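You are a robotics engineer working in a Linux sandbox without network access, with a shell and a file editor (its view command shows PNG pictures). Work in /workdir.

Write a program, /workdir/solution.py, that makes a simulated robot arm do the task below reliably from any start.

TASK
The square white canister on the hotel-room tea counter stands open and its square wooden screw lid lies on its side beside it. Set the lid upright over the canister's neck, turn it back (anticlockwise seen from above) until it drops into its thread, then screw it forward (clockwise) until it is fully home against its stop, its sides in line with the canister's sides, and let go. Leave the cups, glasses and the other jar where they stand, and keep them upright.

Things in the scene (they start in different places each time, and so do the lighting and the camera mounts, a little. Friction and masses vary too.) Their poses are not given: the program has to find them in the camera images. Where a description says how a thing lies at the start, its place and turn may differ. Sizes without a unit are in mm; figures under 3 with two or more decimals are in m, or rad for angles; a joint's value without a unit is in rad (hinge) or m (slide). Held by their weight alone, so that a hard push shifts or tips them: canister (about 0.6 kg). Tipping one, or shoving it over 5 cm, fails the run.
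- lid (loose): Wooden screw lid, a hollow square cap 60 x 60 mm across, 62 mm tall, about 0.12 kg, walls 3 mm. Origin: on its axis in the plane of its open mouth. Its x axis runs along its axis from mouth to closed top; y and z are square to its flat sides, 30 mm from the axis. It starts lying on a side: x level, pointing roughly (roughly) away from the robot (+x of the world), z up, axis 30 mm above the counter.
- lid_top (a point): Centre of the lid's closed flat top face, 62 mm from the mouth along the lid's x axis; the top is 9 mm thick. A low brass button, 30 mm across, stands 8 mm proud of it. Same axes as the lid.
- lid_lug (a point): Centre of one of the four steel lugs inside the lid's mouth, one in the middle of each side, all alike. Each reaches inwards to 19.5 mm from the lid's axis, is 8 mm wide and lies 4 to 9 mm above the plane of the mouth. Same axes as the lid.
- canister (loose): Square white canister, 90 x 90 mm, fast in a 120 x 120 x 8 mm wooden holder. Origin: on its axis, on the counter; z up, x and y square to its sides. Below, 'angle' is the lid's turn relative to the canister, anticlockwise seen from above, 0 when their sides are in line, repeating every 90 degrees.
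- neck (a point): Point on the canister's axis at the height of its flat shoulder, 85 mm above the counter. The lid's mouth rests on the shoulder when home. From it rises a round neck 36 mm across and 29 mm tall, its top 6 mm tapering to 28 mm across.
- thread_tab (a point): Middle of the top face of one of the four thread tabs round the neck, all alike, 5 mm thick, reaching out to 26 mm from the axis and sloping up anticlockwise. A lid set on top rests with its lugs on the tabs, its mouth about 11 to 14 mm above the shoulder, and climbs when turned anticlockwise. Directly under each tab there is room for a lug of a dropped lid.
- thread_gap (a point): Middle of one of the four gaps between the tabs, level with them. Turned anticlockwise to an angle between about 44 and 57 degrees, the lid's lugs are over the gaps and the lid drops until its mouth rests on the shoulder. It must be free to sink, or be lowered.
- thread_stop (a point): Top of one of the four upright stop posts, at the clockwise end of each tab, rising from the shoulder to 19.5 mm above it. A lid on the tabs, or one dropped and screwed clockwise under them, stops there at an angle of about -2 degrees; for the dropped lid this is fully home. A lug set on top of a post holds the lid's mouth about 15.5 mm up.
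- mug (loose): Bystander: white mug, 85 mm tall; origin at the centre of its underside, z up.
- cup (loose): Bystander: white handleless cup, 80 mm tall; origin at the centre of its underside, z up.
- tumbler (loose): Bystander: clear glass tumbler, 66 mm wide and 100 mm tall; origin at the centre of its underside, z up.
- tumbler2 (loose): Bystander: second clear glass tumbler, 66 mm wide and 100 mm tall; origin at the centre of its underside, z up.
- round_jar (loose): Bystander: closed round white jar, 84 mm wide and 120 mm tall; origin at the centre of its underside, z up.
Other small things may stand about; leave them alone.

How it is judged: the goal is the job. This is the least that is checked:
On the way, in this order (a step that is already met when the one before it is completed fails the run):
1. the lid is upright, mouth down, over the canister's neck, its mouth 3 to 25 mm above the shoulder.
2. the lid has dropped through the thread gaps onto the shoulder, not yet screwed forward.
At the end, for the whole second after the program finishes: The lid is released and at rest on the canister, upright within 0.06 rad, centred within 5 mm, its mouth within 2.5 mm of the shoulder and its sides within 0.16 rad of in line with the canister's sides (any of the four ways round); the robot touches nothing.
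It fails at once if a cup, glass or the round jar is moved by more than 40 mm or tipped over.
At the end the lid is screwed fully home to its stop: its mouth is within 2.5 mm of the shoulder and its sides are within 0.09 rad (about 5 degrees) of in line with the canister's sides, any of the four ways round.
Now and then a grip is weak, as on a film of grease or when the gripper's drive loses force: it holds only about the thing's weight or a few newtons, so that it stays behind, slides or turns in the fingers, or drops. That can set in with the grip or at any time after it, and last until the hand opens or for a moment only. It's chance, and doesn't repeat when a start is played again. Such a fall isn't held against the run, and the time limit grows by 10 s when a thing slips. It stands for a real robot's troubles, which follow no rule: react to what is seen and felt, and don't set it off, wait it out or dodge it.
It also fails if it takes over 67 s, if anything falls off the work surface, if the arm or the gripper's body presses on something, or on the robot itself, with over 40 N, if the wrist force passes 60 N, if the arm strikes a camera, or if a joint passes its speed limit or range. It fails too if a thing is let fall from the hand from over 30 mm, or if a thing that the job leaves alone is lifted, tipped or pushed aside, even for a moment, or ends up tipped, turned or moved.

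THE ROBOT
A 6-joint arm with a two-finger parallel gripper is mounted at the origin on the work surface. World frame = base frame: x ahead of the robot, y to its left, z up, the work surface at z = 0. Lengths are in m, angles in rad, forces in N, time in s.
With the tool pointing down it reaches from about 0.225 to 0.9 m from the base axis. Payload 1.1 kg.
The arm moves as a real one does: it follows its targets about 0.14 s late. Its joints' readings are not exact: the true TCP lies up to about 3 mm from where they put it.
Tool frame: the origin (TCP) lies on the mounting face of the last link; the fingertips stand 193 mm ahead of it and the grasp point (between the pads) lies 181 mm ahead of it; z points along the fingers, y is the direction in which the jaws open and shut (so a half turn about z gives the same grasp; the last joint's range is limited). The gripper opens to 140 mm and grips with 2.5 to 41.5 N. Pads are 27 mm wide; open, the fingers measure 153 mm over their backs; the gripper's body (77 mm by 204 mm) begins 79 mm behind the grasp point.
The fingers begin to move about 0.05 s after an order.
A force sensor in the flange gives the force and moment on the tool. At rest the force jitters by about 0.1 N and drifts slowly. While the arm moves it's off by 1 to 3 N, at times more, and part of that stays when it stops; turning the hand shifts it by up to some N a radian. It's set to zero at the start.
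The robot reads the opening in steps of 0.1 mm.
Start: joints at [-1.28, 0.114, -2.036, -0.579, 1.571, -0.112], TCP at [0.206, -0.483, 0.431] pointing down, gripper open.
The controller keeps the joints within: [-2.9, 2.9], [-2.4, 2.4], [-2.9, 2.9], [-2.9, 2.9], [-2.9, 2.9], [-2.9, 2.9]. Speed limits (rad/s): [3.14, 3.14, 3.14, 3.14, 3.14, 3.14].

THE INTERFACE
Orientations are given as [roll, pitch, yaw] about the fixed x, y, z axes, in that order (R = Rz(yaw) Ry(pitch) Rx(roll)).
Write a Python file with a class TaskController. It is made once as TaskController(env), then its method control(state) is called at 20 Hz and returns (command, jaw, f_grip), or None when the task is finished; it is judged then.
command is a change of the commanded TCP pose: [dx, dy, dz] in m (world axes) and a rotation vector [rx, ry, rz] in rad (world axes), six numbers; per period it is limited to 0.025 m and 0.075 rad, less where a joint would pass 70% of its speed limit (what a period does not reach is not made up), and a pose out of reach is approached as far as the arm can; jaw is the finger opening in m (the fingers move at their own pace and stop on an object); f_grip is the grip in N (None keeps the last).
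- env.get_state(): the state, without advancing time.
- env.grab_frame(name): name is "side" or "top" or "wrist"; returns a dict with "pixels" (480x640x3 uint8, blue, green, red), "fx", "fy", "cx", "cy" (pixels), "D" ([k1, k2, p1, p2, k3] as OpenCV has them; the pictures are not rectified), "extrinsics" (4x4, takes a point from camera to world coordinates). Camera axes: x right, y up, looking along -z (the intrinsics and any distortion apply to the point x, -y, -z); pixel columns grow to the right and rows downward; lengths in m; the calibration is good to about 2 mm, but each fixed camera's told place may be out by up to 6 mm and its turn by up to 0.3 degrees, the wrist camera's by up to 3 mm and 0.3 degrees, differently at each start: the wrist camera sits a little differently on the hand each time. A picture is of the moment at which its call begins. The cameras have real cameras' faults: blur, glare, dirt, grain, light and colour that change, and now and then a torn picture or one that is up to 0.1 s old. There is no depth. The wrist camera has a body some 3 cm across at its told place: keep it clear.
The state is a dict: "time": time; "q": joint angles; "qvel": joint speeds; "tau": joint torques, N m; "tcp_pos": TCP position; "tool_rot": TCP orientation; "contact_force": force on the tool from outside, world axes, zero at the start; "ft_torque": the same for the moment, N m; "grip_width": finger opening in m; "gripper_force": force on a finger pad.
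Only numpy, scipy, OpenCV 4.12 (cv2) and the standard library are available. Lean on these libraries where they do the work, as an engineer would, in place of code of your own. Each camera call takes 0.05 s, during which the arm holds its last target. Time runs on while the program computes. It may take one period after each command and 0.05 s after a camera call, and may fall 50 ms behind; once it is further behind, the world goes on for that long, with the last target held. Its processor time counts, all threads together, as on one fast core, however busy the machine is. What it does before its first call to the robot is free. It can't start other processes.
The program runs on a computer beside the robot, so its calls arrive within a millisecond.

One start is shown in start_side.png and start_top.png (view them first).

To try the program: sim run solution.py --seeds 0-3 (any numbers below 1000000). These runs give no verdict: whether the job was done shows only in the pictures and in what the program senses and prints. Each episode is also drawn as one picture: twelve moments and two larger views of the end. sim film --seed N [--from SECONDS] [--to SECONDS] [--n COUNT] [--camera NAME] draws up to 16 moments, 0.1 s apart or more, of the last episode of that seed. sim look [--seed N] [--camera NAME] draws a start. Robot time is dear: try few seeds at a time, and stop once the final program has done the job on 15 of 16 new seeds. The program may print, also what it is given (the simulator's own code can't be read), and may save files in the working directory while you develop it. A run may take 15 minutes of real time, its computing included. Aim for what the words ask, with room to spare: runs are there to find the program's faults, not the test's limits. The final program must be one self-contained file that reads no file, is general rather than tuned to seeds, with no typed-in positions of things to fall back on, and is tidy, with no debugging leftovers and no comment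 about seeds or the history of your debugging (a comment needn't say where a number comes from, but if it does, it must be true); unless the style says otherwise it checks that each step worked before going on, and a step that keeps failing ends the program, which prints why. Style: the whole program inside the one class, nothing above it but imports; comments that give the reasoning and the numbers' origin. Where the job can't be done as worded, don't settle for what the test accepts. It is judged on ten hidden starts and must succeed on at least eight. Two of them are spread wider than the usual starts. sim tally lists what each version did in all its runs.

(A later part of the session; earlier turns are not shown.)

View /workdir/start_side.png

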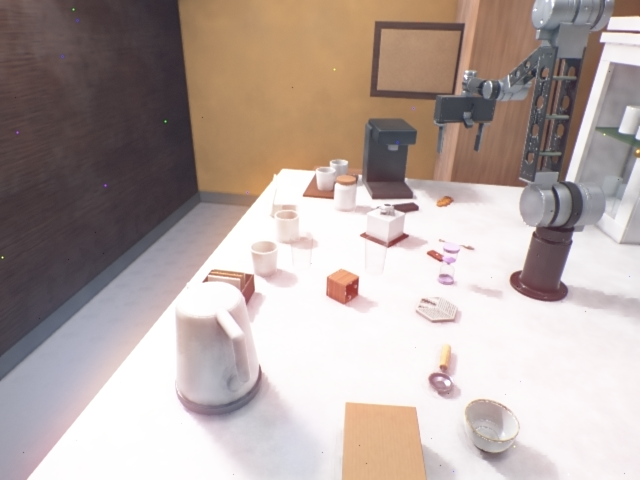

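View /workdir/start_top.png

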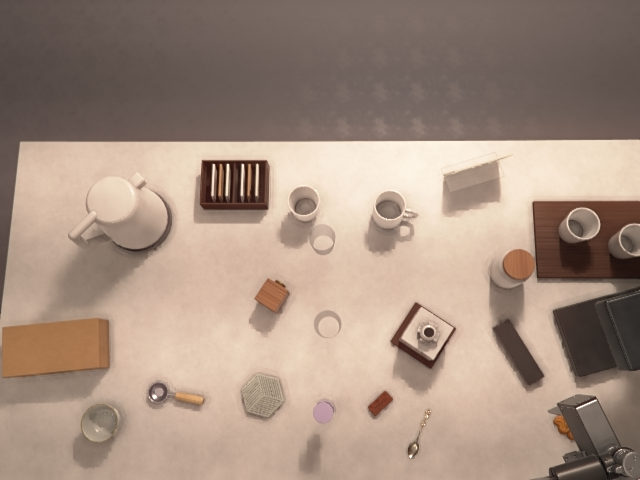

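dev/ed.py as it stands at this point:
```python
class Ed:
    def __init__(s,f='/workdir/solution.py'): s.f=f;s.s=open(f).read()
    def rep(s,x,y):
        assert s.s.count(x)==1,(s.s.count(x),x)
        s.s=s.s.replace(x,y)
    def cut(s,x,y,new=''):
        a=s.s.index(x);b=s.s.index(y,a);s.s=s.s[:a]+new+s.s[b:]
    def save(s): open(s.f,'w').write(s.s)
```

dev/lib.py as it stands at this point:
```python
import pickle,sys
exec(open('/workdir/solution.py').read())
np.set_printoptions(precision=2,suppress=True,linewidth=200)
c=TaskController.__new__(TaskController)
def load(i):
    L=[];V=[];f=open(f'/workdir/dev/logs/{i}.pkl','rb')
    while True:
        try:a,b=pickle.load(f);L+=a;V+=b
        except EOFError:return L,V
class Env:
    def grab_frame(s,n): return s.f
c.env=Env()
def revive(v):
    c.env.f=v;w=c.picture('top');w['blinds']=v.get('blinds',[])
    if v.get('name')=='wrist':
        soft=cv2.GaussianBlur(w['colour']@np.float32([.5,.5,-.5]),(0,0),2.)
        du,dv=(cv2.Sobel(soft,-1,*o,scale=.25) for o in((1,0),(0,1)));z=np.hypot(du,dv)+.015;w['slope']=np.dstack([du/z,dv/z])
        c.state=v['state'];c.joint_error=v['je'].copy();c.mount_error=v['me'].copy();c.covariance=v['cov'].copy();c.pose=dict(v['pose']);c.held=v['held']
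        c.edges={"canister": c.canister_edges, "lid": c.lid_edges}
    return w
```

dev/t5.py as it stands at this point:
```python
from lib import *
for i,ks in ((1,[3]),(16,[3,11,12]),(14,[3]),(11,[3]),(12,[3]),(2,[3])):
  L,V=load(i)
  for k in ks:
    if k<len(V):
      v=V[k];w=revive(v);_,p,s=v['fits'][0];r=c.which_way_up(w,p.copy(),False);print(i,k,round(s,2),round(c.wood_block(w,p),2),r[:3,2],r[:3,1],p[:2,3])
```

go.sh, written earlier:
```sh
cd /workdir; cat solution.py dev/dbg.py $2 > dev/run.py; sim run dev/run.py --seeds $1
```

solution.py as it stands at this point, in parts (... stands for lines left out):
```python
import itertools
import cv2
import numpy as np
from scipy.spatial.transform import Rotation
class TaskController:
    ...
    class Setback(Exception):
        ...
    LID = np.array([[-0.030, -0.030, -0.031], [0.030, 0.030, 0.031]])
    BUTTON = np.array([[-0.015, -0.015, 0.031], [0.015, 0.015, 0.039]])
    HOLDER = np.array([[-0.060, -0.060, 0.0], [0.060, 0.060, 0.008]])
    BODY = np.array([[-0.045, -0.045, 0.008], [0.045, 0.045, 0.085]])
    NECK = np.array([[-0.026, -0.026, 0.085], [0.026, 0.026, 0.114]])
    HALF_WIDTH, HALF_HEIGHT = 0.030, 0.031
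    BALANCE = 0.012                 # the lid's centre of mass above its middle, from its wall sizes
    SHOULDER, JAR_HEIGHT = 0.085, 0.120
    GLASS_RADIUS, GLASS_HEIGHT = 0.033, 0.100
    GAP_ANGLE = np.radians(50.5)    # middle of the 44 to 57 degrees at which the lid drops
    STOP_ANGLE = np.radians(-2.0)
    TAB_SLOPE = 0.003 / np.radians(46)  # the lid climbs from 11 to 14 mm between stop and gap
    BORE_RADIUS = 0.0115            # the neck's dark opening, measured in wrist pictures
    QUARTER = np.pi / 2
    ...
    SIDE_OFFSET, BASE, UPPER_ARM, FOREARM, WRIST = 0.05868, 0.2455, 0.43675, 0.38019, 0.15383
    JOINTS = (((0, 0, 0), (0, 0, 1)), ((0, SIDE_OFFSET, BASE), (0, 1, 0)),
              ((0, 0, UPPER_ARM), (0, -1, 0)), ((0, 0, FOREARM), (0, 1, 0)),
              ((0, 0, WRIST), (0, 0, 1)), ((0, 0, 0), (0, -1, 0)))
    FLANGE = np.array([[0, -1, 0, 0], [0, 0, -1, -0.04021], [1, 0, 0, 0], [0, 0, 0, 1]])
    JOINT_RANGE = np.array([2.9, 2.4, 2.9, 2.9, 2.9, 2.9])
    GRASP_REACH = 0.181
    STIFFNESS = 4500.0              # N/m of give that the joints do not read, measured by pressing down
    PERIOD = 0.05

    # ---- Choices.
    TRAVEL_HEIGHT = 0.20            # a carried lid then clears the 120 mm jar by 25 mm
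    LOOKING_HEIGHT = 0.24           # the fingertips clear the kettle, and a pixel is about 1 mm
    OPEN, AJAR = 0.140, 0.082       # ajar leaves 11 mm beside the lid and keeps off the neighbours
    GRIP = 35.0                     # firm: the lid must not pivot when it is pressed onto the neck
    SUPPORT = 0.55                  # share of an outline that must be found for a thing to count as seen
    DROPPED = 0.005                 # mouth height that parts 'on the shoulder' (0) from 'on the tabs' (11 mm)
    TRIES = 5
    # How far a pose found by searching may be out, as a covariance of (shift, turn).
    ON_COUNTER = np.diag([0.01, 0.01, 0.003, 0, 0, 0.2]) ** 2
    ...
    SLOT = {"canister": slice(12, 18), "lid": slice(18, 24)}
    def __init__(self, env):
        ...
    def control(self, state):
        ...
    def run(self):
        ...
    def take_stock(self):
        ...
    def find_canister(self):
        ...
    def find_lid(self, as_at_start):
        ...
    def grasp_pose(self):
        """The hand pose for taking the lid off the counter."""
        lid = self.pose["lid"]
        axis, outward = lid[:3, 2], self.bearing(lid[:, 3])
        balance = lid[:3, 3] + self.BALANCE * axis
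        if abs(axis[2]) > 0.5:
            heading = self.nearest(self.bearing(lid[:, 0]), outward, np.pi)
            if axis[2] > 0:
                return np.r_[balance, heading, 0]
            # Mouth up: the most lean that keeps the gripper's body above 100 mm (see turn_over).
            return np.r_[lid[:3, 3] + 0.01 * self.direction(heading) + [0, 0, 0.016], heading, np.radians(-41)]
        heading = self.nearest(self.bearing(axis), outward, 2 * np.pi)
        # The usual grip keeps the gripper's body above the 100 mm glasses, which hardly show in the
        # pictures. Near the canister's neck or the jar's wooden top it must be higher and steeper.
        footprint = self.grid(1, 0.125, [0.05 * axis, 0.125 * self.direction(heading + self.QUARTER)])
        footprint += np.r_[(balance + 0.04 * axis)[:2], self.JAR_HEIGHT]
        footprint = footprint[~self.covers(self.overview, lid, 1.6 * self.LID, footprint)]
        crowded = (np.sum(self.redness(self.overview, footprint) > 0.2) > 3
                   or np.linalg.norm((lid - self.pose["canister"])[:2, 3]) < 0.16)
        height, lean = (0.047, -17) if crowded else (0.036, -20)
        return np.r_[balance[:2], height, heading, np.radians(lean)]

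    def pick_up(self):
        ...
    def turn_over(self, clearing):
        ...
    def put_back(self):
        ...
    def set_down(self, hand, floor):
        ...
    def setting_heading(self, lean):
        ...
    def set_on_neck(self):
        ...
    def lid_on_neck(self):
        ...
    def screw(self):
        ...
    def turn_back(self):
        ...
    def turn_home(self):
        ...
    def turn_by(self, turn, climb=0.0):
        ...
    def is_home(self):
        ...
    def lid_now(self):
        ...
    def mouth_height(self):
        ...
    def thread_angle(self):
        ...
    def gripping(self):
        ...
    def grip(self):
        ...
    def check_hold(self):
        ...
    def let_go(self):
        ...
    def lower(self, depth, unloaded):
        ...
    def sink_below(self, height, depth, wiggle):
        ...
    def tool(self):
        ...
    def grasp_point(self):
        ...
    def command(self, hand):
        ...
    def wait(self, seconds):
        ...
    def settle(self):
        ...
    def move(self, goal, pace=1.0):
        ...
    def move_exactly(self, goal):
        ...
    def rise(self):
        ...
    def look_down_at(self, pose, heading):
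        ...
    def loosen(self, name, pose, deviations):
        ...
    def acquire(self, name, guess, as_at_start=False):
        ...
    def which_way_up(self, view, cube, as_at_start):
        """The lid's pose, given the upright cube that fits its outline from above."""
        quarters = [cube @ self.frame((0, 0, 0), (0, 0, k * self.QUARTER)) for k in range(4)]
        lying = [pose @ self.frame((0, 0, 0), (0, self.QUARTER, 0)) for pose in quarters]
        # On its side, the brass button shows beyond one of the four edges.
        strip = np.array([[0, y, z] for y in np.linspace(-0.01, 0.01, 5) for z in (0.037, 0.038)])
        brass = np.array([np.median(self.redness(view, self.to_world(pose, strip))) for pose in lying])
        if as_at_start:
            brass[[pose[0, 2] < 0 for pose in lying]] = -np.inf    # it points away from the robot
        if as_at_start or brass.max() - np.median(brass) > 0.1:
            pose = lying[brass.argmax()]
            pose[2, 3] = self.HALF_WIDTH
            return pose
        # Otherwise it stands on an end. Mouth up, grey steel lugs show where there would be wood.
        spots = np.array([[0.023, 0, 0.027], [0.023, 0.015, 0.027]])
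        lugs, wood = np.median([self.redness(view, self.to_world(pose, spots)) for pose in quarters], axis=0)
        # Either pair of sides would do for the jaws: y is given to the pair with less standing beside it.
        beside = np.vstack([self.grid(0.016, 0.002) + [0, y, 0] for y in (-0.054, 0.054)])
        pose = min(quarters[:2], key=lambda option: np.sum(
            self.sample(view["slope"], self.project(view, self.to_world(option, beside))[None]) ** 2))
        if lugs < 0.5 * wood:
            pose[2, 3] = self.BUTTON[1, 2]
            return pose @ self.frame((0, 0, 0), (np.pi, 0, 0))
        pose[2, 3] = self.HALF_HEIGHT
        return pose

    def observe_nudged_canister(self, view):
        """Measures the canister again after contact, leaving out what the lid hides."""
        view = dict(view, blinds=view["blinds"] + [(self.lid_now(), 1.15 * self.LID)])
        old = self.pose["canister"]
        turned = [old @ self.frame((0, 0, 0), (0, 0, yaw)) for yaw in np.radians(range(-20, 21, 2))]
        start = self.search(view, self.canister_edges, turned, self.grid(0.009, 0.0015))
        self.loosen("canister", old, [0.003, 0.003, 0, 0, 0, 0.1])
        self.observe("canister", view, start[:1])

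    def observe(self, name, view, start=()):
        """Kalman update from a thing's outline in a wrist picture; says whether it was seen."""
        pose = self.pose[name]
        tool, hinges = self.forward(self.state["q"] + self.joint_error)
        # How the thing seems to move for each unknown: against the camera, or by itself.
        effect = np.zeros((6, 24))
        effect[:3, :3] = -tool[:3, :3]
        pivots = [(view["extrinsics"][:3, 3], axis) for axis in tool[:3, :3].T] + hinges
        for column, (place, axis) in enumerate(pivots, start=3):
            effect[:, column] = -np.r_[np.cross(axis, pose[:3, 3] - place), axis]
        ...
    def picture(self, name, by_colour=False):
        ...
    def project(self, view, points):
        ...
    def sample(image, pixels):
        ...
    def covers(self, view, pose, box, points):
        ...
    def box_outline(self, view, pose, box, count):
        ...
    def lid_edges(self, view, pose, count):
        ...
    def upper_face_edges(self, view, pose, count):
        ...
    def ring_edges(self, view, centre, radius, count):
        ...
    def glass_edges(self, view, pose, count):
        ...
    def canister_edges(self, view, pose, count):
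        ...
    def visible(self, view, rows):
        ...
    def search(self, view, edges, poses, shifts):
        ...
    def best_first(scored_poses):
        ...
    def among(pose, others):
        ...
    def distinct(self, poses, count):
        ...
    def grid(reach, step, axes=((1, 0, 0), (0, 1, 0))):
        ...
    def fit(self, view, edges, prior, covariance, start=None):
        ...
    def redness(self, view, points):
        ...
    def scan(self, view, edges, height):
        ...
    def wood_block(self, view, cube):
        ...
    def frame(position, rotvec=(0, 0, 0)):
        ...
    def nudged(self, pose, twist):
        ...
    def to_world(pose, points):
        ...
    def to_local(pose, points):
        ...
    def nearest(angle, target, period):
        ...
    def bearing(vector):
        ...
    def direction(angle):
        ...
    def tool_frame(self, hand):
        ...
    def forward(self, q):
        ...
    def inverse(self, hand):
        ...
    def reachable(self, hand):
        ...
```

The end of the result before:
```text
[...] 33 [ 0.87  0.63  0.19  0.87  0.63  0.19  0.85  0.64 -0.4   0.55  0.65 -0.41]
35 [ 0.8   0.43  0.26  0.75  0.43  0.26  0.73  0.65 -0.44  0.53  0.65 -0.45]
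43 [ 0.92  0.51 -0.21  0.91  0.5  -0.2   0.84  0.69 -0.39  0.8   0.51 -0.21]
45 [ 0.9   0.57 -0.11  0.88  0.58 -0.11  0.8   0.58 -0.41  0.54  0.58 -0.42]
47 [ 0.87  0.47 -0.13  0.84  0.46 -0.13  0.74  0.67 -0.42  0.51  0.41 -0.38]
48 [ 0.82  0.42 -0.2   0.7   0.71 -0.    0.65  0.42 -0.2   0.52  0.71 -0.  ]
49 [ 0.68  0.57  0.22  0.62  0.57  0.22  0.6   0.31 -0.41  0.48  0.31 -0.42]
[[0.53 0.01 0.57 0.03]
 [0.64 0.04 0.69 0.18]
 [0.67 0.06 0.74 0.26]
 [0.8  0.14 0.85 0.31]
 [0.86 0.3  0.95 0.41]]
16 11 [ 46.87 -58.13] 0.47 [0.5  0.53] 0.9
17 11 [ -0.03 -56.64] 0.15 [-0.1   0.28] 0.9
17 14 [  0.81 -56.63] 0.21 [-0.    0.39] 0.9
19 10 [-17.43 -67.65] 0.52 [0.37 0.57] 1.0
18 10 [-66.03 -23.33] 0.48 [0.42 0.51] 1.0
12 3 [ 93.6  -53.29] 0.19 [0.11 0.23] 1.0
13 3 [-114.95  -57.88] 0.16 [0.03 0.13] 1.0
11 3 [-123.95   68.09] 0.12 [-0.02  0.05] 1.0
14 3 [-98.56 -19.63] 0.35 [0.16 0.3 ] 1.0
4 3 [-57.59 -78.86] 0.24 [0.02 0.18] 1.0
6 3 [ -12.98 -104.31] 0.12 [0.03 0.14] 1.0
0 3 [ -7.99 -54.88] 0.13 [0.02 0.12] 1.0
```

```bash
cd /workdir; cat > dev/edit7.py <<'E'
from ed import Ed
e=Ed()
e.rep("0.140, 0.082       # ajar leaves 11 mm","0.140, 0.072       # ajar leaves 6 mm")
e.cut("        if as_at_start or brass.max()","    def observe_nudged",'''        if as_at_start or brass.max() - np.median(brass) > 0.1:
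            options, height = [lying[brass.argmax()]], self.HALF_WIDTH
        else:
            # It stands on an end. Mouth up, grey steel lugs show where there would be wood.
            spots = np.array([[0.023, 0, 0.027], [0.023, 0.015, 0.027]])
            lugs, wood = np.median([self.redness(view, self.to_world(p, spots)) for p in quarters], axis=0)
            flip, height = (np.pi, self.BUTTON[1, 2]) if lugs < wood / 2 else (0, self.HALF_HEIGHT)
            # Its x axis will be the hand's heading: any will do but the one towards the robot.
            quarters.sort(key=lambda pose: -pose[:2, 0] @ pose[:2, 3])
            options = [pose @ self.frame((0, 0, 0), (flip, 0, 0)) for pose in quarters[:3]]
        pose = options[0] if as_at_start else self.clear_of_glass(view, options)
        pose[2, 3] = height
        return pose

    def clear_of_glass(self, view, options):
        """Of equivalent poses of a fallen lid, one whose grasp keeps the fingers off a glass beside it."""
        shifts = self.grid(0.1, 0.002)
        rim = self.frame([*options[0][:2, 3], self.GLASS_HEIGHT])
        rim = self.search(view, self.glass_edges, [rim], shifts[np.linalg.norm(shifts, axis=1) > 0.055])[0]
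        _, pixels, normals, _ = self.visible(view, self.glass_edges(view, rim, 5))
        # Clearly seen rims scored about 0.5 in trials, bare counter under 0.25.
        certain = np.sum(self.sample(view["slope"], pixels[None]) * normals) / len(normals) > 0.4

        def room(pose):
            """At the rim's height a leaning finger spans -14 to 50 mm ahead and up to 42 mm aside."""
            x, aside, z = self.to_local(pose, rim[:3, 3])
            ahead = x if abs(pose[2, 2]) > 0.5 else z
            gap = np.hypot(ahead - np.clip(ahead, -0.014, 0.05), abs(aside) - 0.042) - self.GLASS_RADIUS
            return min(gap, 0.015)

        pose = max(options, key=room)
        if certain and room(pose) < -0.002:
            raise self.Setback("the lid lies too close to a glass to be gripped without touching it")
        return pose

''')
e.rep("heading = self.nearest(self.bearing(lid[:, 0]), outward, np.pi)","heading = self.nearest(self.bearing(lid[:, 0]), outward, 2 * np.pi)")
e.save()
E
python3 dev/edit7.py; cat > dev/t5.py <<'E'
from lib import *
for i,k in((16,11),(17,11),(17,14),(19,10),(18,10),(12,3),(13,3),(11,3),(14,3),(4,3),(6,3),(0,3)):
    v=load(i)[1][k];w=revive(v);p=v['fits'][0][1]
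    try:r=c.which_way_up(w,p.copy(),False);print(i,k,'z',r[:3,2],'x',r[:3,0])
    except c.Setback as e:print(i,k,e)
E
python3 dev/t5.py; sed -n 1,430p solution.py
```

```text
16 11 z [-0.  0. -1.] x [-0.32 -0.95 -0.  ]
17 11 z [ 0.  0. -1.] x [-0.74  0.67  0.  ]
17 14 z [ 0.  0. -1.] x [-0.66  0.75  0.  ]
19 10 the lid lies too close to a glass to be gripped without touching it
18 10 the lid lies too close to a glass to be gripped without touching it
12 3 z [0.99 0.14 0.  ] x [ 0.  0. -1.]
13 3 z [0.95 0.32 0.  ] x [ 0.  0. -1.]
11 3 z [ 0.96 -0.28  0.  ] x [ 0. -0. -1.]
14 3 z [ 0.96 -0.29 -0.  ] x [-0.  0. -1.]
4 3 z [ 0.95 -0.32  0.  ] x [ 0. -0. -1.]
6 3 z [ 0.97 -0.24  0.  ] x [ 0.  0. -1.]
0 3 z [ 0.95 -0.3   0.  ] x [ 0. -0. -1.]
import itertools

import cv2
import numpy as np
from scipy.spatial.transform import Rotation


class TaskController:
    """Screws the wooden lid onto the canister.

    The lid has to be turned through a right angle, so it is picked up with the hand leaning
    20 degrees one way and set on the thread tabs with the hand leaning 70 degrees the other way.
    It is then gripped afresh from above, where the last joint alone does the screwing.

    The lid has only 1 mm of play on the neck, less than the errors of the camera mount and of the
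    joint readings. So the wrist pictures feed one Kalman filter that estimates those errors along
    with the poses of the lid and the canister.

    A 'hand pose' is [x, y, z, heading, lean] of the grasp point. The jaws always move level;
    heading is the side the camera is on, and lean swings the fingers from straight down towards it.
    The lid's frame here has its origin in the middle of the wooden box and z from mouth to top.
    """

    class Setback(Exception):
        """A step did not work; the message says why."""

    # ---- The things, from the task's description. A box is (lowest corner, highest corner).
    LID = np.array([[-0.030, -0.030, -0.031], [0.030, 0.030, 0.031]])
    BUTTON = np.array([[-0.015, -0.015, 0.031], [0.015, 0.015, 0.039]])
    HOLDER = np.array([[-0.060, -0.060, 0.0], [0.060, 0.060, 0.008]])
    BODY = np.array([[-0.045, -0.045, 0.008], [0.045, 0.045, 0.085]])
    NECK = np.array([[-0.026, -0.026, 0.085], [0.026, 0.026, 0.114]])
    HALF_WIDTH, HALF_HEIGHT = 0.030, 0.031
    BALANCE = 0.012                 # the lid's centre of mass above its middle, from its wall sizes
    SHOULDER, JAR_HEIGHT = 0.085, 0.120
    GLASS_RADIUS, GLASS_HEIGHT = 0.033, 0.100
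    GAP_ANGLE = np.radians(50.5)    # middle of the 44 to 57 degrees at which the lid drops
    STOP_ANGLE = np.radians(-2.0)
    TAB_SLOPE = 0.003 / np.radians(46)  # the lid climbs from 11 to 14 mm between stop and gap
    BORE_RADIUS = 0.0115            # the neck's dark opening, measured in wrist pictures
    QUARTER = np.pi / 2

    # ---- The arm: (offset from the joint before, axis), fitted to logged joint and TCP readings.
    SIDE_OFFSET, BASE, UPPER_ARM, FOREARM, WRIST = 0.05868, 0.2455, 0.43675, 0.38019, 0.15383
    JOINTS = (((0, 0, 0), (0, 0, 1)), ((0, SIDE_OFFSET, BASE), (0, 1, 0)),
              ((0, 0, UPPER_ARM), (0, -1, 0)), ((0, 0, FOREARM), (0, 1, 0)),
              ((0, 0, WRIST), (0, 0, 1)), ((0, 0, 0), (0, -1, 0)))
    FLANGE = np.array([[0, -1, 0, 0], [0, 0, -1, -0.04021], [1, 0, 0, 0], [0, 0, 0, 1]])
    JOINT_RANGE = np.array([2.9, 2.4, 2.9, 2.9, 2.9, 2.9])
    GRASP_REACH = 0.181
    STIFFNESS = 4500.0              # N/m of give that the joints do not read, measured by pressing down
    PERIOD = 0.05

    # ---- Choices.
    TRAVEL_HEIGHT = 0.20            # a carried lid then clears the 120 mm jar by 25 mm
    LOOKING_HEIGHT = 0.24           # the fingertips clear the kettle, and a pixel is about 1 mm
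    OPEN, AJAR = 0.140, 0.072       # ajar leaves 6 mm beside the lid and keeps off the neighbours
    GRIP = 35.0                     # firm: the lid must not pivot when it is pressed onto the neck
    SUPPORT = 0.55                  # share of an outline that must be found for a thing to count as seen
    DROPPED = 0.005                 # mouth height that parts 'on the shoulder' (0) from 'on the tabs' (11 mm)
    TRIES = 5
    # How far a pose found by searching may be out, as a covariance of (shift, turn).
    ON_COUNTER = np.diag([0.01, 0.01, 0.003, 0, 0, 0.2]) ** 2
    # Where each unknown sits in the filter's state; 0:6 is the camera mount, 6:12 the joints.
    SLOT = {"canister": slice(12, 18), "lid": slice(18, 24)}

    def __init__(self, env):
        self.env = env
        self.state = env.get_state()
        self.mount_error, self.joint_error = np.zeros(6), np.zeros(6)
        # Deviations to match the stated bounds: mount 3 mm and 0.3 degrees, TCP 3 mm.
        self.covariance = np.diag([0.0017] * 3 + [0.003] * 3 + [0.002] * 6 + [0] * 12) ** 2
        self.pose = {}
        self.edges = {"canister": self.canister_edges, "lid": self.lid_edges}
        self.target = self.tool()
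        self.mount = np.linalg.inv(self.target) @ env.grab_frame("wrist")["extrinsics"]
        self.hand = np.r_[self.grasp_point(), self.bearing(self.target[:, 0]), 0.0]
        self.parked = self.hand
        self.jaw = self.OPEN
        self.overview = None    # the latest picture from the top camera
        self.lookalikes = []    # what resembled the lid in the first such picture
        self.held = None        # the lid's pose in the tool frame while it is gripped
        self.taken_from = None  # the hand pose for laying it back on the counter
        self.job = self.run()

    def control(self, state):
        self.state = state
        try:
            return next(self.job, None)
        except self.Setback as reason:
            print(f"Giving up: {reason}.")
            return None

    # ------------------------------------------------------------------ the job

    def run(self):
        self.overview = self.picture("top")
        yield from self.find_canister()
        yield from self.find_lid(as_at_start=True)
        clearing, on_neck = self.grasp_pose(), False
        for _ in range(self.TRIES):
            try:
                if not on_neck:
                    yield from self.pick_up()
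                    if self.pose["lid"][2, 2] < -0.5:
                        yield from self.turn_over(clearing)
                        raise self.Setback("the lid stood mouth up and had to be laid on its side")
                    yield from self.set_on_neck()
                    if not (yield from self.lid_on_neck()):
                        raise self.Setback("the lid did not stay on the neck")
                yield from self.screw()
                if (yield from self.lid_on_neck()) and self.is_home():
                    print("The lid is screwed home.")
                    return
                raise self.Setback("the lid is not home")
            except self.Setback as reason:
                print(f"Setback at {self.state['time']:.1f} s: {reason}.")
            on_neck = yield from self.take_stock()
        raise self.Setback(f"{self.TRIES} tries have failed")

    def take_stock(self):
        """After a setback: frees the hand, finds the lid again, and says whether it is on the neck."""
        if self.held is not None and self.gripping():
            yield from self.put_back()
        yield from self.let_go()
        if np.linalg.norm(self.hand[:2] - self.pose["canister"][:2, 3]) < 0.06:
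            if (yield from self.lid_on_neck()):
                return True
        else:
            guess = self.frame(self.pose["lid"][:3, 3])
            yield from self.look_down_at(guess, self.hand[3])
            if self.acquire("lid", guess):
                return False
        # It has tumbled away. From the start pose the arm hides nothing from the top camera.
        yield from self.move(self.parked)
        yield from self.settle()
        self.overview = self.picture("top")
        yield from self.find_lid(as_at_start=False)
        return False

    def find_canister(self):
        """The top camera proposes places, best first, and the wrist camera confirms one."""
        for guess in self.best_first(self.scan(self.overview, self.canister_edges, 0.0))[:3]:
            yield from self.look_down_at(guess, np.copysign(1.2, guess[1, 3]))
            if self.acquire("canister", guess):
                break
        else:
            raise self.Setback("the canister is not to be seen")
        # A second look, from nearly the posture in which the lid will be set down, so that the
        # arm's errors are known there. From 0.1 m back the gripper's body does not hide the holder.
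        heading = self.setting_heading(np.radians(70))
        for distance in (0.10, 0.13):
            place = self.pose["canister"][:2, 3] - distance * self.direction(heading)[:2]
            yield from self.move([*place, self.TRAVEL_HEIGHT, heading, np.radians(55)])
            yield from self.settle()
            if self.observe("canister", self.picture("wrist")):
                return
        raise self.Setback("the canister is not to be seen from the side")

    def find_lid(self, as_at_start):
        """As for the canister. Whichever face the lid rests on, its outline is nearly a cube's."""
        found = [(support * self.wood_block(self.overview, pose), pose)
                 for edges in (self.lid_edges, self.upper_face_edges)
                 for support, pose in self.scan(self.overview, edges, self.HALF_WIDTH)
                 if np.linalg.norm((pose - self.pose["canister"])[:2, 3]) > 0.07]
        if as_at_start:
            self.lookalikes = [pose for _, pose in found]
        else:
            # What already looked like the lid before it fell is most likely something else.
            found = [(score / (1 + self.among(pose, self.lookalikes)), pose) for score, pose in found]
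        for guess in self.distinct(self.best_first(found), 4):
            # Keeping the heading makes this view differ from the next, which exposes the mount's error.
            yield from self.look_down_at(guess, self.hand[3])
            if self.acquire("lid", guess, as_at_start):
                return
        raise self.Setback("the lid is not to be seen on the counter")

    def grasp_pose(self):
        """The hand pose for taking the lid off the counter."""
        lid = self.pose["lid"]
        axis, outward = lid[:3, 2], self.bearing(lid[:, 3])
        balance = lid[:3, 3] + self.BALANCE * axis
        if abs(axis[2]) > 0.5:
            heading = self.nearest(self.bearing(lid[:, 0]), outward, 2 * np.pi)
            if axis[2] > 0:
                return np.r_[balance, heading, 0]
            # Mouth up: the most lean that keeps the gripper's body above 100 mm (see turn_over).
            return np.r_[lid[:3, 3] + 0.01 * self.direction(heading) + [0, 0, 0.016], heading, np.radians(-41)]
        heading = self.nearest(self.bearing(axis), outward, 2 * np.pi)
        # The usual grip keeps the gripper's body above the 100 mm glasses, which hardly show in the
        # pictures. Near the canister's neck or the jar's wooden top it must be higher and steeper.
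        footprint = self.grid(1, 0.125, [0.05 * axis, 0.125 * self.direction(heading + self.QUARTER)])
        footprint += np.r_[(balance + 0.04 * axis)[:2], self.JAR_HEIGHT]
        footprint = footprint[~self.covers(self.overview, lid, 1.6 * self.LID, footprint)]
        crowded = (np.sum(self.redness(self.overview, footprint) > 0.2) > 3
                   or np.linalg.norm((lid - self.pose["canister"])[:2, 3]) < 0.16)
        height, lean = (0.047, -17) if crowded else (0.036, -20)
        return np.r_[balance[:2], height, heading, np.radians(lean)]

    def pick_up(self):
        # A fallen lid may point at the robot, beyond the last joint's range. It is then taken with
        # the hand the other way round and put back turned by 60 degrees.
        awkward = not self.reachable(self.grasp_pose())
        self.jaw = self.AJAR
        seen = False
        for above in (0.12, 0.0):
            hand = self.grasp_pose() + [0, 0, above, 0, 0]
            side = np.sign(hand[3] - self.bearing(hand))
            if awkward:
                hand[3:] = hand[3] - side * np.pi, 0
            yield from self.move(hand, pace=1.0 if above else 0.6)
            yield from self.settle()
            seen |= self.observe("lid", self.picture("wrist"))
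            if not seen:
                raise self.Setback("the lid is not where it was seen")
        self.taken_from = self.hand - [0, 0, 0, awkward * side * np.radians(60), 0]
        yield from self.grip()
        # First a trial lift, low enough for a fall to be harmless. A doubtful hold is never carried
        # off over the glasses.
        for height in (self.hand[2] + 0.015, self.TRAVEL_HEIGHT):
            yield from self.move([*self.hand[:2], height, *self.hand[3:]])
            yield from self.wait(0.2)
            self.check_hold()
            if self.state["gripper_force"] < self.GRIP / 2:
                raise self.Setback("the grip has gone weak")
            if awkward:
                raise self.Setback("the lid must first be turned away from the robot")

    def turn_over(self, clearing):
        """Lays a lid that is held mouth up on its side, at the hand pose where it lay at the start.

        A full quarter turn would sweep the gripper's body down among the glasses. But the lid
        overbalances at 56 degrees, so it is stood on its edge at 70 and left to tip the rest.
        """
        hand = np.r_[clearing[:2], self.hand[2], clearing[3], self.hand[4] + np.radians(70)]
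        yield from self.set_down(hand, floor=0.048)
        yield from self.let_go()

    def put_back(self):
        """Lays a lid that is badly held where it was taken from, as flat as its outline tells."""
        view, lid = self.picture("wrist", by_colour=True), self.lid_now()
        across, hinge, along = self.tool()[:3, :3].T
        # The outline repeats every 90 degrees; gravity swings the lid mostly the one way.
        swings = [self.nudged(lid, np.r_[0, 0, 0, -a * hinge]) for a in np.radians(range(-20, 70, 5))]
        seen = (self.search(view, self.lid_edges, swings, self.grid(0.024, 0.0015, [across, along])) + [lid])[0]
        droop = -Rotation.from_matrix(seen[:3, :3] @ lid[:3, :3].T).as_rotvec() @ hinge
        self.held = np.linalg.inv(self.tool()) @ seen
        x, y, height, heading, lean = self.taken_from
        lean = np.clip(lean + droop, lean, np.radians(15))
        yield from self.set_down(np.array([x, y, self.hand[2], heading, lean]), floor=height - 0.003)

    def set_down(self, hand, floor):
        """Carries the lid to a hand pose and lowers it to the counter, the last 10 mm by touch."""
        yield from self.move(hand, pace=0.8)
        if self.gripping():
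            lid = self.tool_frame(hand) @ self.held
            underside = lid[2, 3] - np.abs(lid[2, :3]) @ self.LID[1]
            height = np.clip(hand[2] - underside + 0.01, floor, hand[2])
            yield from self.move([*hand[:2], height, *hand[3:]], pace=0.6)
            yield from self.settle()
            yield from self.lower(height - floor, self.state["contact_force"][2])

    def setting_heading(self, lean):
        """A heading for the hand that puts the lugs on the tabs and suits the arm.

        Leaning away from the base would swing the long wrist link down among the glasses. So a
        leaning hand comes in sideways, from the middle of the counter where nothing is tall.
        """
        canister = self.pose["canister"]
        outward = self.bearing(canister[:, 3])
        # By the arm's kinematics there is room for 30 degrees either side of this heading.
        wish = outward + (np.copysign(self.QUARTER, outward) - np.radians(7)) * (lean > 0.3)
        # The tabs carry the lugs from -2 to 44 degrees; with 6 to spare that is 21 +- 17.
        middle = self.nearest(self.bearing(canister[:, 0]) + np.radians(21), wish, self.QUARTER)
        for tabs in (middle, middle + np.copysign(self.QUARTER, wish - middle)):
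            # The difference is shared in proportion to the two allowances.
            heading = tabs + np.radians(17) * np.clip((wish - tabs) / np.radians(17 + 30), -1, 1)
            if all(self.reachable([*canister[:2, 3], z, heading, lean]) for z in (0.13, self.TRAVEL_HEIGHT)):
                return heading
        raise self.Setback("the canister is out of reach")

    def set_on_neck(self):
        lean = np.arctan2(self.held[0, 2], -self.held[2, 2])
        # 'home' is the hand pose that would hold the lid upright with its mouth on the shoulder.
        home = np.array([0, 0, 0, self.setting_heading(lean), lean])
        home[:3] = (self.pose["canister"][:3, 3] + [0, 0, self.SHOULDER + self.HALF_HEIGHT]
                    - (self.tool_frame(home) @ self.held)[:3, 3])
        yield from self.move(home + [0, 0, 0.06, 0, 0])
        yield from self.settle()
        self.check_hold()
        # The lugs, 4 mm inside the mouth, are then 6 mm above the top of the neck.
        yield from self.move_exactly(home + [0, 0, 0.031, 0, 0])
        self.check_hold()
        # On the tabs the mouth is 11 mm up plus their slope, and in trials the leaning arm read about
        # 2 mm more. A wall caught on a tab would add 4 mm, the taper more still: so halfway is 15 mm
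        # plus the slope. If it is higher, the hand feels for the way in, spiralling out to 4 mm.
        seated = 0.015 + self.TAB_SLOPE * (self.thread_angle() - self.STOP_ANGLE)
        spiral = [np.r_[0.004 * s * self.direction(6 * np.pi * s), 0, 0] for s in np.linspace(0, 1, 70)]
        spiral += [s * spiral[-1] for s in np.linspace(1, 0, 8)]
        # Below 19 mm the lugs are past the taper: the lid cannot fall off, and the camera will judge.
        if not (yield from self.sink_below(seated, 0.024, spiral)) and self.mouth_height() > 0.019:
            yield from self.rise()
            raise self.Setback("the lid does not go over the neck")
        yield from self.let_go()

    def lid_on_neck(self):
        """Looks from above whether the lid sits on the neck, and measures the two afresh."""
        canister = self.pose["canister"]
        # Within 90 degrees of straight out, the last joint has range to spare for the screwing.
        easy = self.bearing(canister[:, 3]) + np.radians([-45, 45])
        heading = self.nearest(self.hand[3], np.clip(self.hand[3], *easy), self.QUARTER)
        yield from self.move([*canister[:2, 3], self.LOOKING_HEIGHT, heading, 0])
        yield from self.settle()
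        view = self.picture("wrist")
        # The canister first: with the axis known, a lid that sits high cannot pass for a shifted one.
        self.observe_nudged_canister(view)
        poses = [self.pose["canister"] @ self.frame((0, 0, self.SHOULDER + self.HALF_HEIGHT + mouth), (0, 0, yaw))
                 for mouth in (0.0, 0.0125, 0.02) for yaw in np.radians(range(0, 90, 3))]
        found = self.search(view, self.lid_edges, poses, self.grid(0.002, 0.001))
        self.loosen("lid", found[0], [0.002, 0.002, 0.003, 0.01, 0.01, 0.05])
        return self.observe("lid", view, found[:1])

    def screw(self):
        lid = self.pose["lid"]
        heading = self.nearest(self.bearing(lid[:, 0]), self.hand[3], self.QUARTER)
        # The neck's axis is within the 1 mm of play of the lid's: both measurements count alike.
        axis = (lid + self.pose["canister"])[:2, 3] / 2
        self.jaw = self.AJAR
        yield from self.move_exactly([*axis, lid[2, 3] + self.BALANCE, heading, 0])
        yield from self.grip()
        dropped = self.mouth_height() < self.DROPPED or (yield from self.turn_back())
        if dropped:
            yield from self.turn_home()
        yield from self.let_go()
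        if not dropped:
            raise self.Setback("the lid did not drop into its thread")

    def turn_back(self):
        """Turns the lid anticlockwise to the gaps and lets it down; says whether it went down."""
        turn = self.GAP_ANGLE - self.thread_angle()
        # Following the tabs' slope 1 mm above them keeps the lugs from dragging the canister.
        yield self.command(self.hand + [0, 0, 0.001, 0, 0])
        yield from self.turn_by(turn, climb=self.TAB_SLOPE * max(turn, 0))
        if abs(self.GAP_ANGLE - self.thread_angle()) > np.radians(2):
            yield from self.turn_by(self.GAP_ANGLE - self.thread_angle())
        rocking = [[0, 0, 0, np.radians(8) * np.sin(s), 0] for s in np.linspace(0, 2 * np.pi, 60)]
        return (yield from self.sink_below(self.DROPPED, self.mouth_height() + 0.006, rocking))

    def turn_home(self):
        """Screws clockwise up to the stop.

        The canister starts to twist on the counter at about 0.03 N m, too little to feel reliably.
        So the hand turns 2 degrees past the stop, which nudges the canister by no more than that,
        and the camera confirms the angle between the two.
        """
        for _ in range(3):
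            yield from self.turn_by(self.STOP_ANGLE - np.radians(2) - self.thread_angle())
            if self.thread_angle() < self.STOP_ANGLE + np.radians(1.5):
                return

    def turn_by(self, turn, climb=0.0):
        yield from self.move(self.hand + [0, 0, climb, turn, 0], pace=0.4)
        yield from self.wait(0.4)
        self.observe_nudged_canister(self.picture("wrist"))

    def is_home(self):
        """Down, and at the stop within 3 degrees (the lid's play on the neck is worth 2.5)."""
        return self.mouth_height() < self.DROPPED and abs(self.thread_angle() - self.STOP_ANGLE) < np.radians(3)

    def lid_now(self):
        return self.pose["lid"] if self.held is None else self.tool() @ self.held

    def mouth_height(self):
        return self.lid_now()[2, 3] - self.HALF_HEIGHT - self.SHOULDER

    def thread_angle(self):
        """The lid's turn on the canister, between -20 and 70 degrees."""
        turn = self.bearing(self.lid_now()[:, 0]) - self.bearing(self.pose["canister"][:, 0])
        return self.nearest(turn, np.radians(25), self.QUARTER)

    # ------------------------------------------------------------------ gripping and touching

    def gripping(self):
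        return abs(self.state["grip_width"] - 2 * self.HALF_WIDTH) < 0.004

    def grip(self):
        self.jaw = 0.0
        yield from self.wait(0.4)
        if not self.gripping():
            raise self.Setback("the fingers did not close on the lid's flat sides")
        # The jaws centre the lid and square it to themselves; the rest of its pose is as seen.
        held = np.linalg.inv(self.tool()) @ self.pose["lid"]
        side = held[:3, np.abs(held[1, :3]).argmax()]
        self.held = self.nudged(held, np.r_[0, -held[1, 3], 0, np.cross(side, [0, np.sign(side[1]), 0])])

    def check_hold(self):
        """The lid must still be in the fingers, its outline within 3 pixels (1.6 mm) of where it was."""
        if not self.gripping():
            raise self.Setback("the lid has slipped out of the fingers")
        view, lid = self.picture("wrist", by_colour=True), self.lid_now()
        # Between the jaws it can only slide or swing up and down the picture.
        slides = np.linspace(-0.012, 0.012, 49)[:, None] * view["extrinsics"][:3, 1]
        start = self.search(view, self.lid_edges, [lid], slides)
        twist, _, support = self.fit(view, self.lid_edges, lid, np.diag([0.003] * 3 + [0] * 3) ** 2, *start)
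        was, now = self.project(view, np.array([lid[:3, 3], lid[:3, 3] + twist[:3]]))
        # Less support than usual will do: dark things behind the lid can blot out an edge.
        if abs(now[1] - was[1]) > 3 or support < 0.35:
            raise self.Setback("the lid has moved in the fingers")

    def let_go(self):
        self.pose["lid"] = self.lid_now()
        self.held, self.jaw = None, self.AJAR
        yield from self.wait(0.3)
        yield from self.rise()
        self.jaw = self.OPEN

    def lower(self, depth, unloaded):
        """Goes down by at most depth, until the lid just rests; unloaded is the force read in the air."""
        floor = self.hand[2] - depth
        while self.hand[2] > floor:
            # At 12 mm/s the force reading wanders by about 1 N, so 3 N is a touch.
            yield self.command(self.hand - [0, 0, 0.0006, 0, 0])
            push = self.state["contact_force"][2] - unloaded
            if push > 3:
                touch = self.grasp_point()[2] + push / self.STIFFNESS
                yield self.command(np.r_[self.hand[:2], touch, self.hand[3:]])
                break
        yield from self.wait(0.45)

    def sink_below(self, height, depth, wiggle):
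```

```bash
cd /workdir; cat > dev/edit8.py <<'E'
from ed import Ed
e=Ed()
e.cut("        _, pixels, normals, _ = self.visible(view, self.glass_edges","\n        def room")
e.cut("        if certain and room","        return pose\n\n    def observe_nudged","        self.hemmed_in = room(pose) < 0.008\n")
e.rep("        self.job = self.run()","        self.hemmed_in = False  # whether a glass may stand where a finger has to go\n        self.job = self.run()")
e.rep("            yield from self.move(hand, pace=1.0 if above else 0.6)\n",'''            if self.hemmed_in and not above:
                yield from self.feel_past_rim(hand)
            yield from self.move(hand, pace=1.0 if above else 0.6)
''')
e.rep("    def turn_over(self",'''    def feel_past_rim(self, hand):
        """Creeps down over a hand pose until the fingertips, 12 to 18 mm lower, are below a glass's rim."""
        yield from self.move([*hand[:2], self.GLASS_HEIGHT + 0.024, *hand[3:]])
        yield from self.settle()
        yield from self.lower(0.022, self.state["contact_force"][2])
        if self.hand[2] > self.GLASS_HEIGHT + 0.003:
            raise self.Setback("the lid lies too close to a glass for the fingers to pass")

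    def turn_over(self''')
e.rep('''outline tells."""
''','''outline tells."""
        if self.hand[2] > self.SHOULDER:
            yield from self.rise()      # it may have slid down round the neck
            yield from self.wait(0.2)
''')
e.rep("SUPPORT = 0.55 ","SUPPORT = 0.5  ")
e.rep("which nudges the canister by no more than that,","which nudges the canister by about as much,")
e.rep('''                    print("The lid is screwed home.")''','''                    print(f"The lid is screwed home: seen at {np.degrees(self.thread_angle()):.1f} degrees, "
                          f"its mouth {1000 * self.mouth_height():.1f} mm above the shoulder.")''')
e.save()
E
python3 dev/edit8.py; cat > dev/f_off.py <<'E'

_D=TaskController
class TaskController(_D):
    n=0;t0=None
    def set_on_neck(s):
        s.n+=1
        if s.n==1 and s.id%2==0: s.pose['canister']=s.frame([.003,-.003,0])@s.pose['canister']
        if s.n==1 and s.id%2: s.t0=s.state['time']
        return (yield from super().set_on_neck())
    def move_exactly(s,g):
        yield from super().move_exactly(g)
        if s.t0:
            s.t0=None;s.jaw=.0605;yield from s.wait(.05);s.jaw=0;yield from s.wait(.4)
E
bash dev/go.sh 23 dev/f_off.py;  bash dev/go.sh 25 dev/f_off.py
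```

```text
seed 23: ran (35.7 s, 1.1 s of it while the program computed)
  peaks (forces smoothed over 0.04 s; joint_speed as a share of its limit): {'wrist_N': 4.69, 'joint_speed': 0.42}
  printed:
    LOG 20
      hold [-0.5   0.08  0.11] 0.97 gf 35
      hold [ 0.05  0.08 -0.74] 0.94 gf 35
    14.0 pick_up -> None 
      hold [-0.2  -0.07 -0.11] 0.84 gf 35
      hold [-0.2  -0.05  0.21] 0.79 gf 35
    20.0 lower -> None mouth 18.1 angle 33.7 tilt 0.1 off [0.1  0.28] can [586.99 338.38] 56.9
    21.2 lower -> None mouth 14.4 angle 33.7 tilt 0.0 off [0.08 0.09] can [586.99 338.38] 56.9
    24.2 lid_on_neck -> True mouth 12.8 angle 33.9 tilt 0.3 off [ 1.01 -0.12] can [586.32 338.91] 56.6
    29.5 lower -> None mouth -0.2 angle 50.5 tilt 0.3 off [-0.96 -1.19] can [586.88 339.33] 56.6
    32.5 turn_home -> None mouth 0.6 angle -2.7 tilt 0.3 off [-0.54 -1.08] can [586.79 339.26] 55.3
    34.3 lid_on_neck -> True mouth -0.1 angle -1.4 tilt 1.2 off [0.68 1.24] can [586.58 339.28] 55.2
    The lid is screwed home: seen at -1.4 degrees, its mouth -0.1 mm above the shoulder.
seed 23 drawn, picture: /workdir/pics/film_22_23.png
1 run
seed 25: ran (53.24 s, 1.04 s of it while the program computed)
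  peaks (forces smoothed over 0.04 s; joint_speed as a share of its limit): {'wrist_N': 4.9, 'joint_speed': 0.5}
  printed:
    LOG 21
      8.3 obs lid sup 0.57 tw [-1.59 -0.35  0.06] [0.  0.  1.1] p [ 580.68 -312.94   30.  ]
      hold [-0.35  0.06  0.16] 0.75 gf 35
      hold [ 0.03 -0.19 -0.4 ] 0.92 gf 35
    13.8 pick_up -> None 
      hold [ 0.28 -0.33 -0.56] 0.88 gf 35
      hold [-5.37 -0.32  0.75] 0.85 gf 35
    Setback at 18.3 s: the lid has moved in the fingers.
    24.7 lower -> None mouth -85.7 angle -1.3 tilt 90.0 off [ -14.84 -554.15] can [589.04 238.19] 78.8
    24.7 put_back -> None 
      27.2 obs lid sup 0.63 tw [0.62 0.45 0.05] [-0.   -0.    1.15] p [ 571.18 -315.71   30.  ]
    27.2 take_stock -> False 
      hold [-0.81  0.25  0.59] 0.71 gf 35
      hold [-0.31 -0.05 -0.37] 0.96 gf 35
    32.1 pick_up -> None 
      hold [-0.31 -0.1  -0.03] 0.88 gf 35
      hold [-0.34 -0.09  0.18] 0.94 gf 35
    38.1 lower -> None mouth 13.6 angle 22.9 tilt 0.1 off [-0.44  0.08] can [589.65 238.14] 78.8
    40.9 lid_on_neck -> True mouth 12.8 angle 22.8 tilt 0.2 off [ 0.03 -0.18] can [589.62 238.42] 78.8
    47.1 lower -> None mouth -6.0 angle 50.6 tilt 0.2 off [-0.39 -0.74] can [589.98 238.51] 78.6
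    50.1 turn_home -> None mouth -6.4 angle -3.1 tilt 0.2 off [-0.22 -0.73] can [589.32 238.34] 77.7
    51.9 lid_on_neck -> True mouth -0.2 angle -2.1 tilt 0.1 off [0.04 0.58] can [589.37 238.64] 77.7
    The lid is screwed home: seen at -2.1 degrees, its mouth -0.2 mm above the shoulder.
seed 25 drawn, picture: /workdir/pics/film_23_25.png
1 run
```

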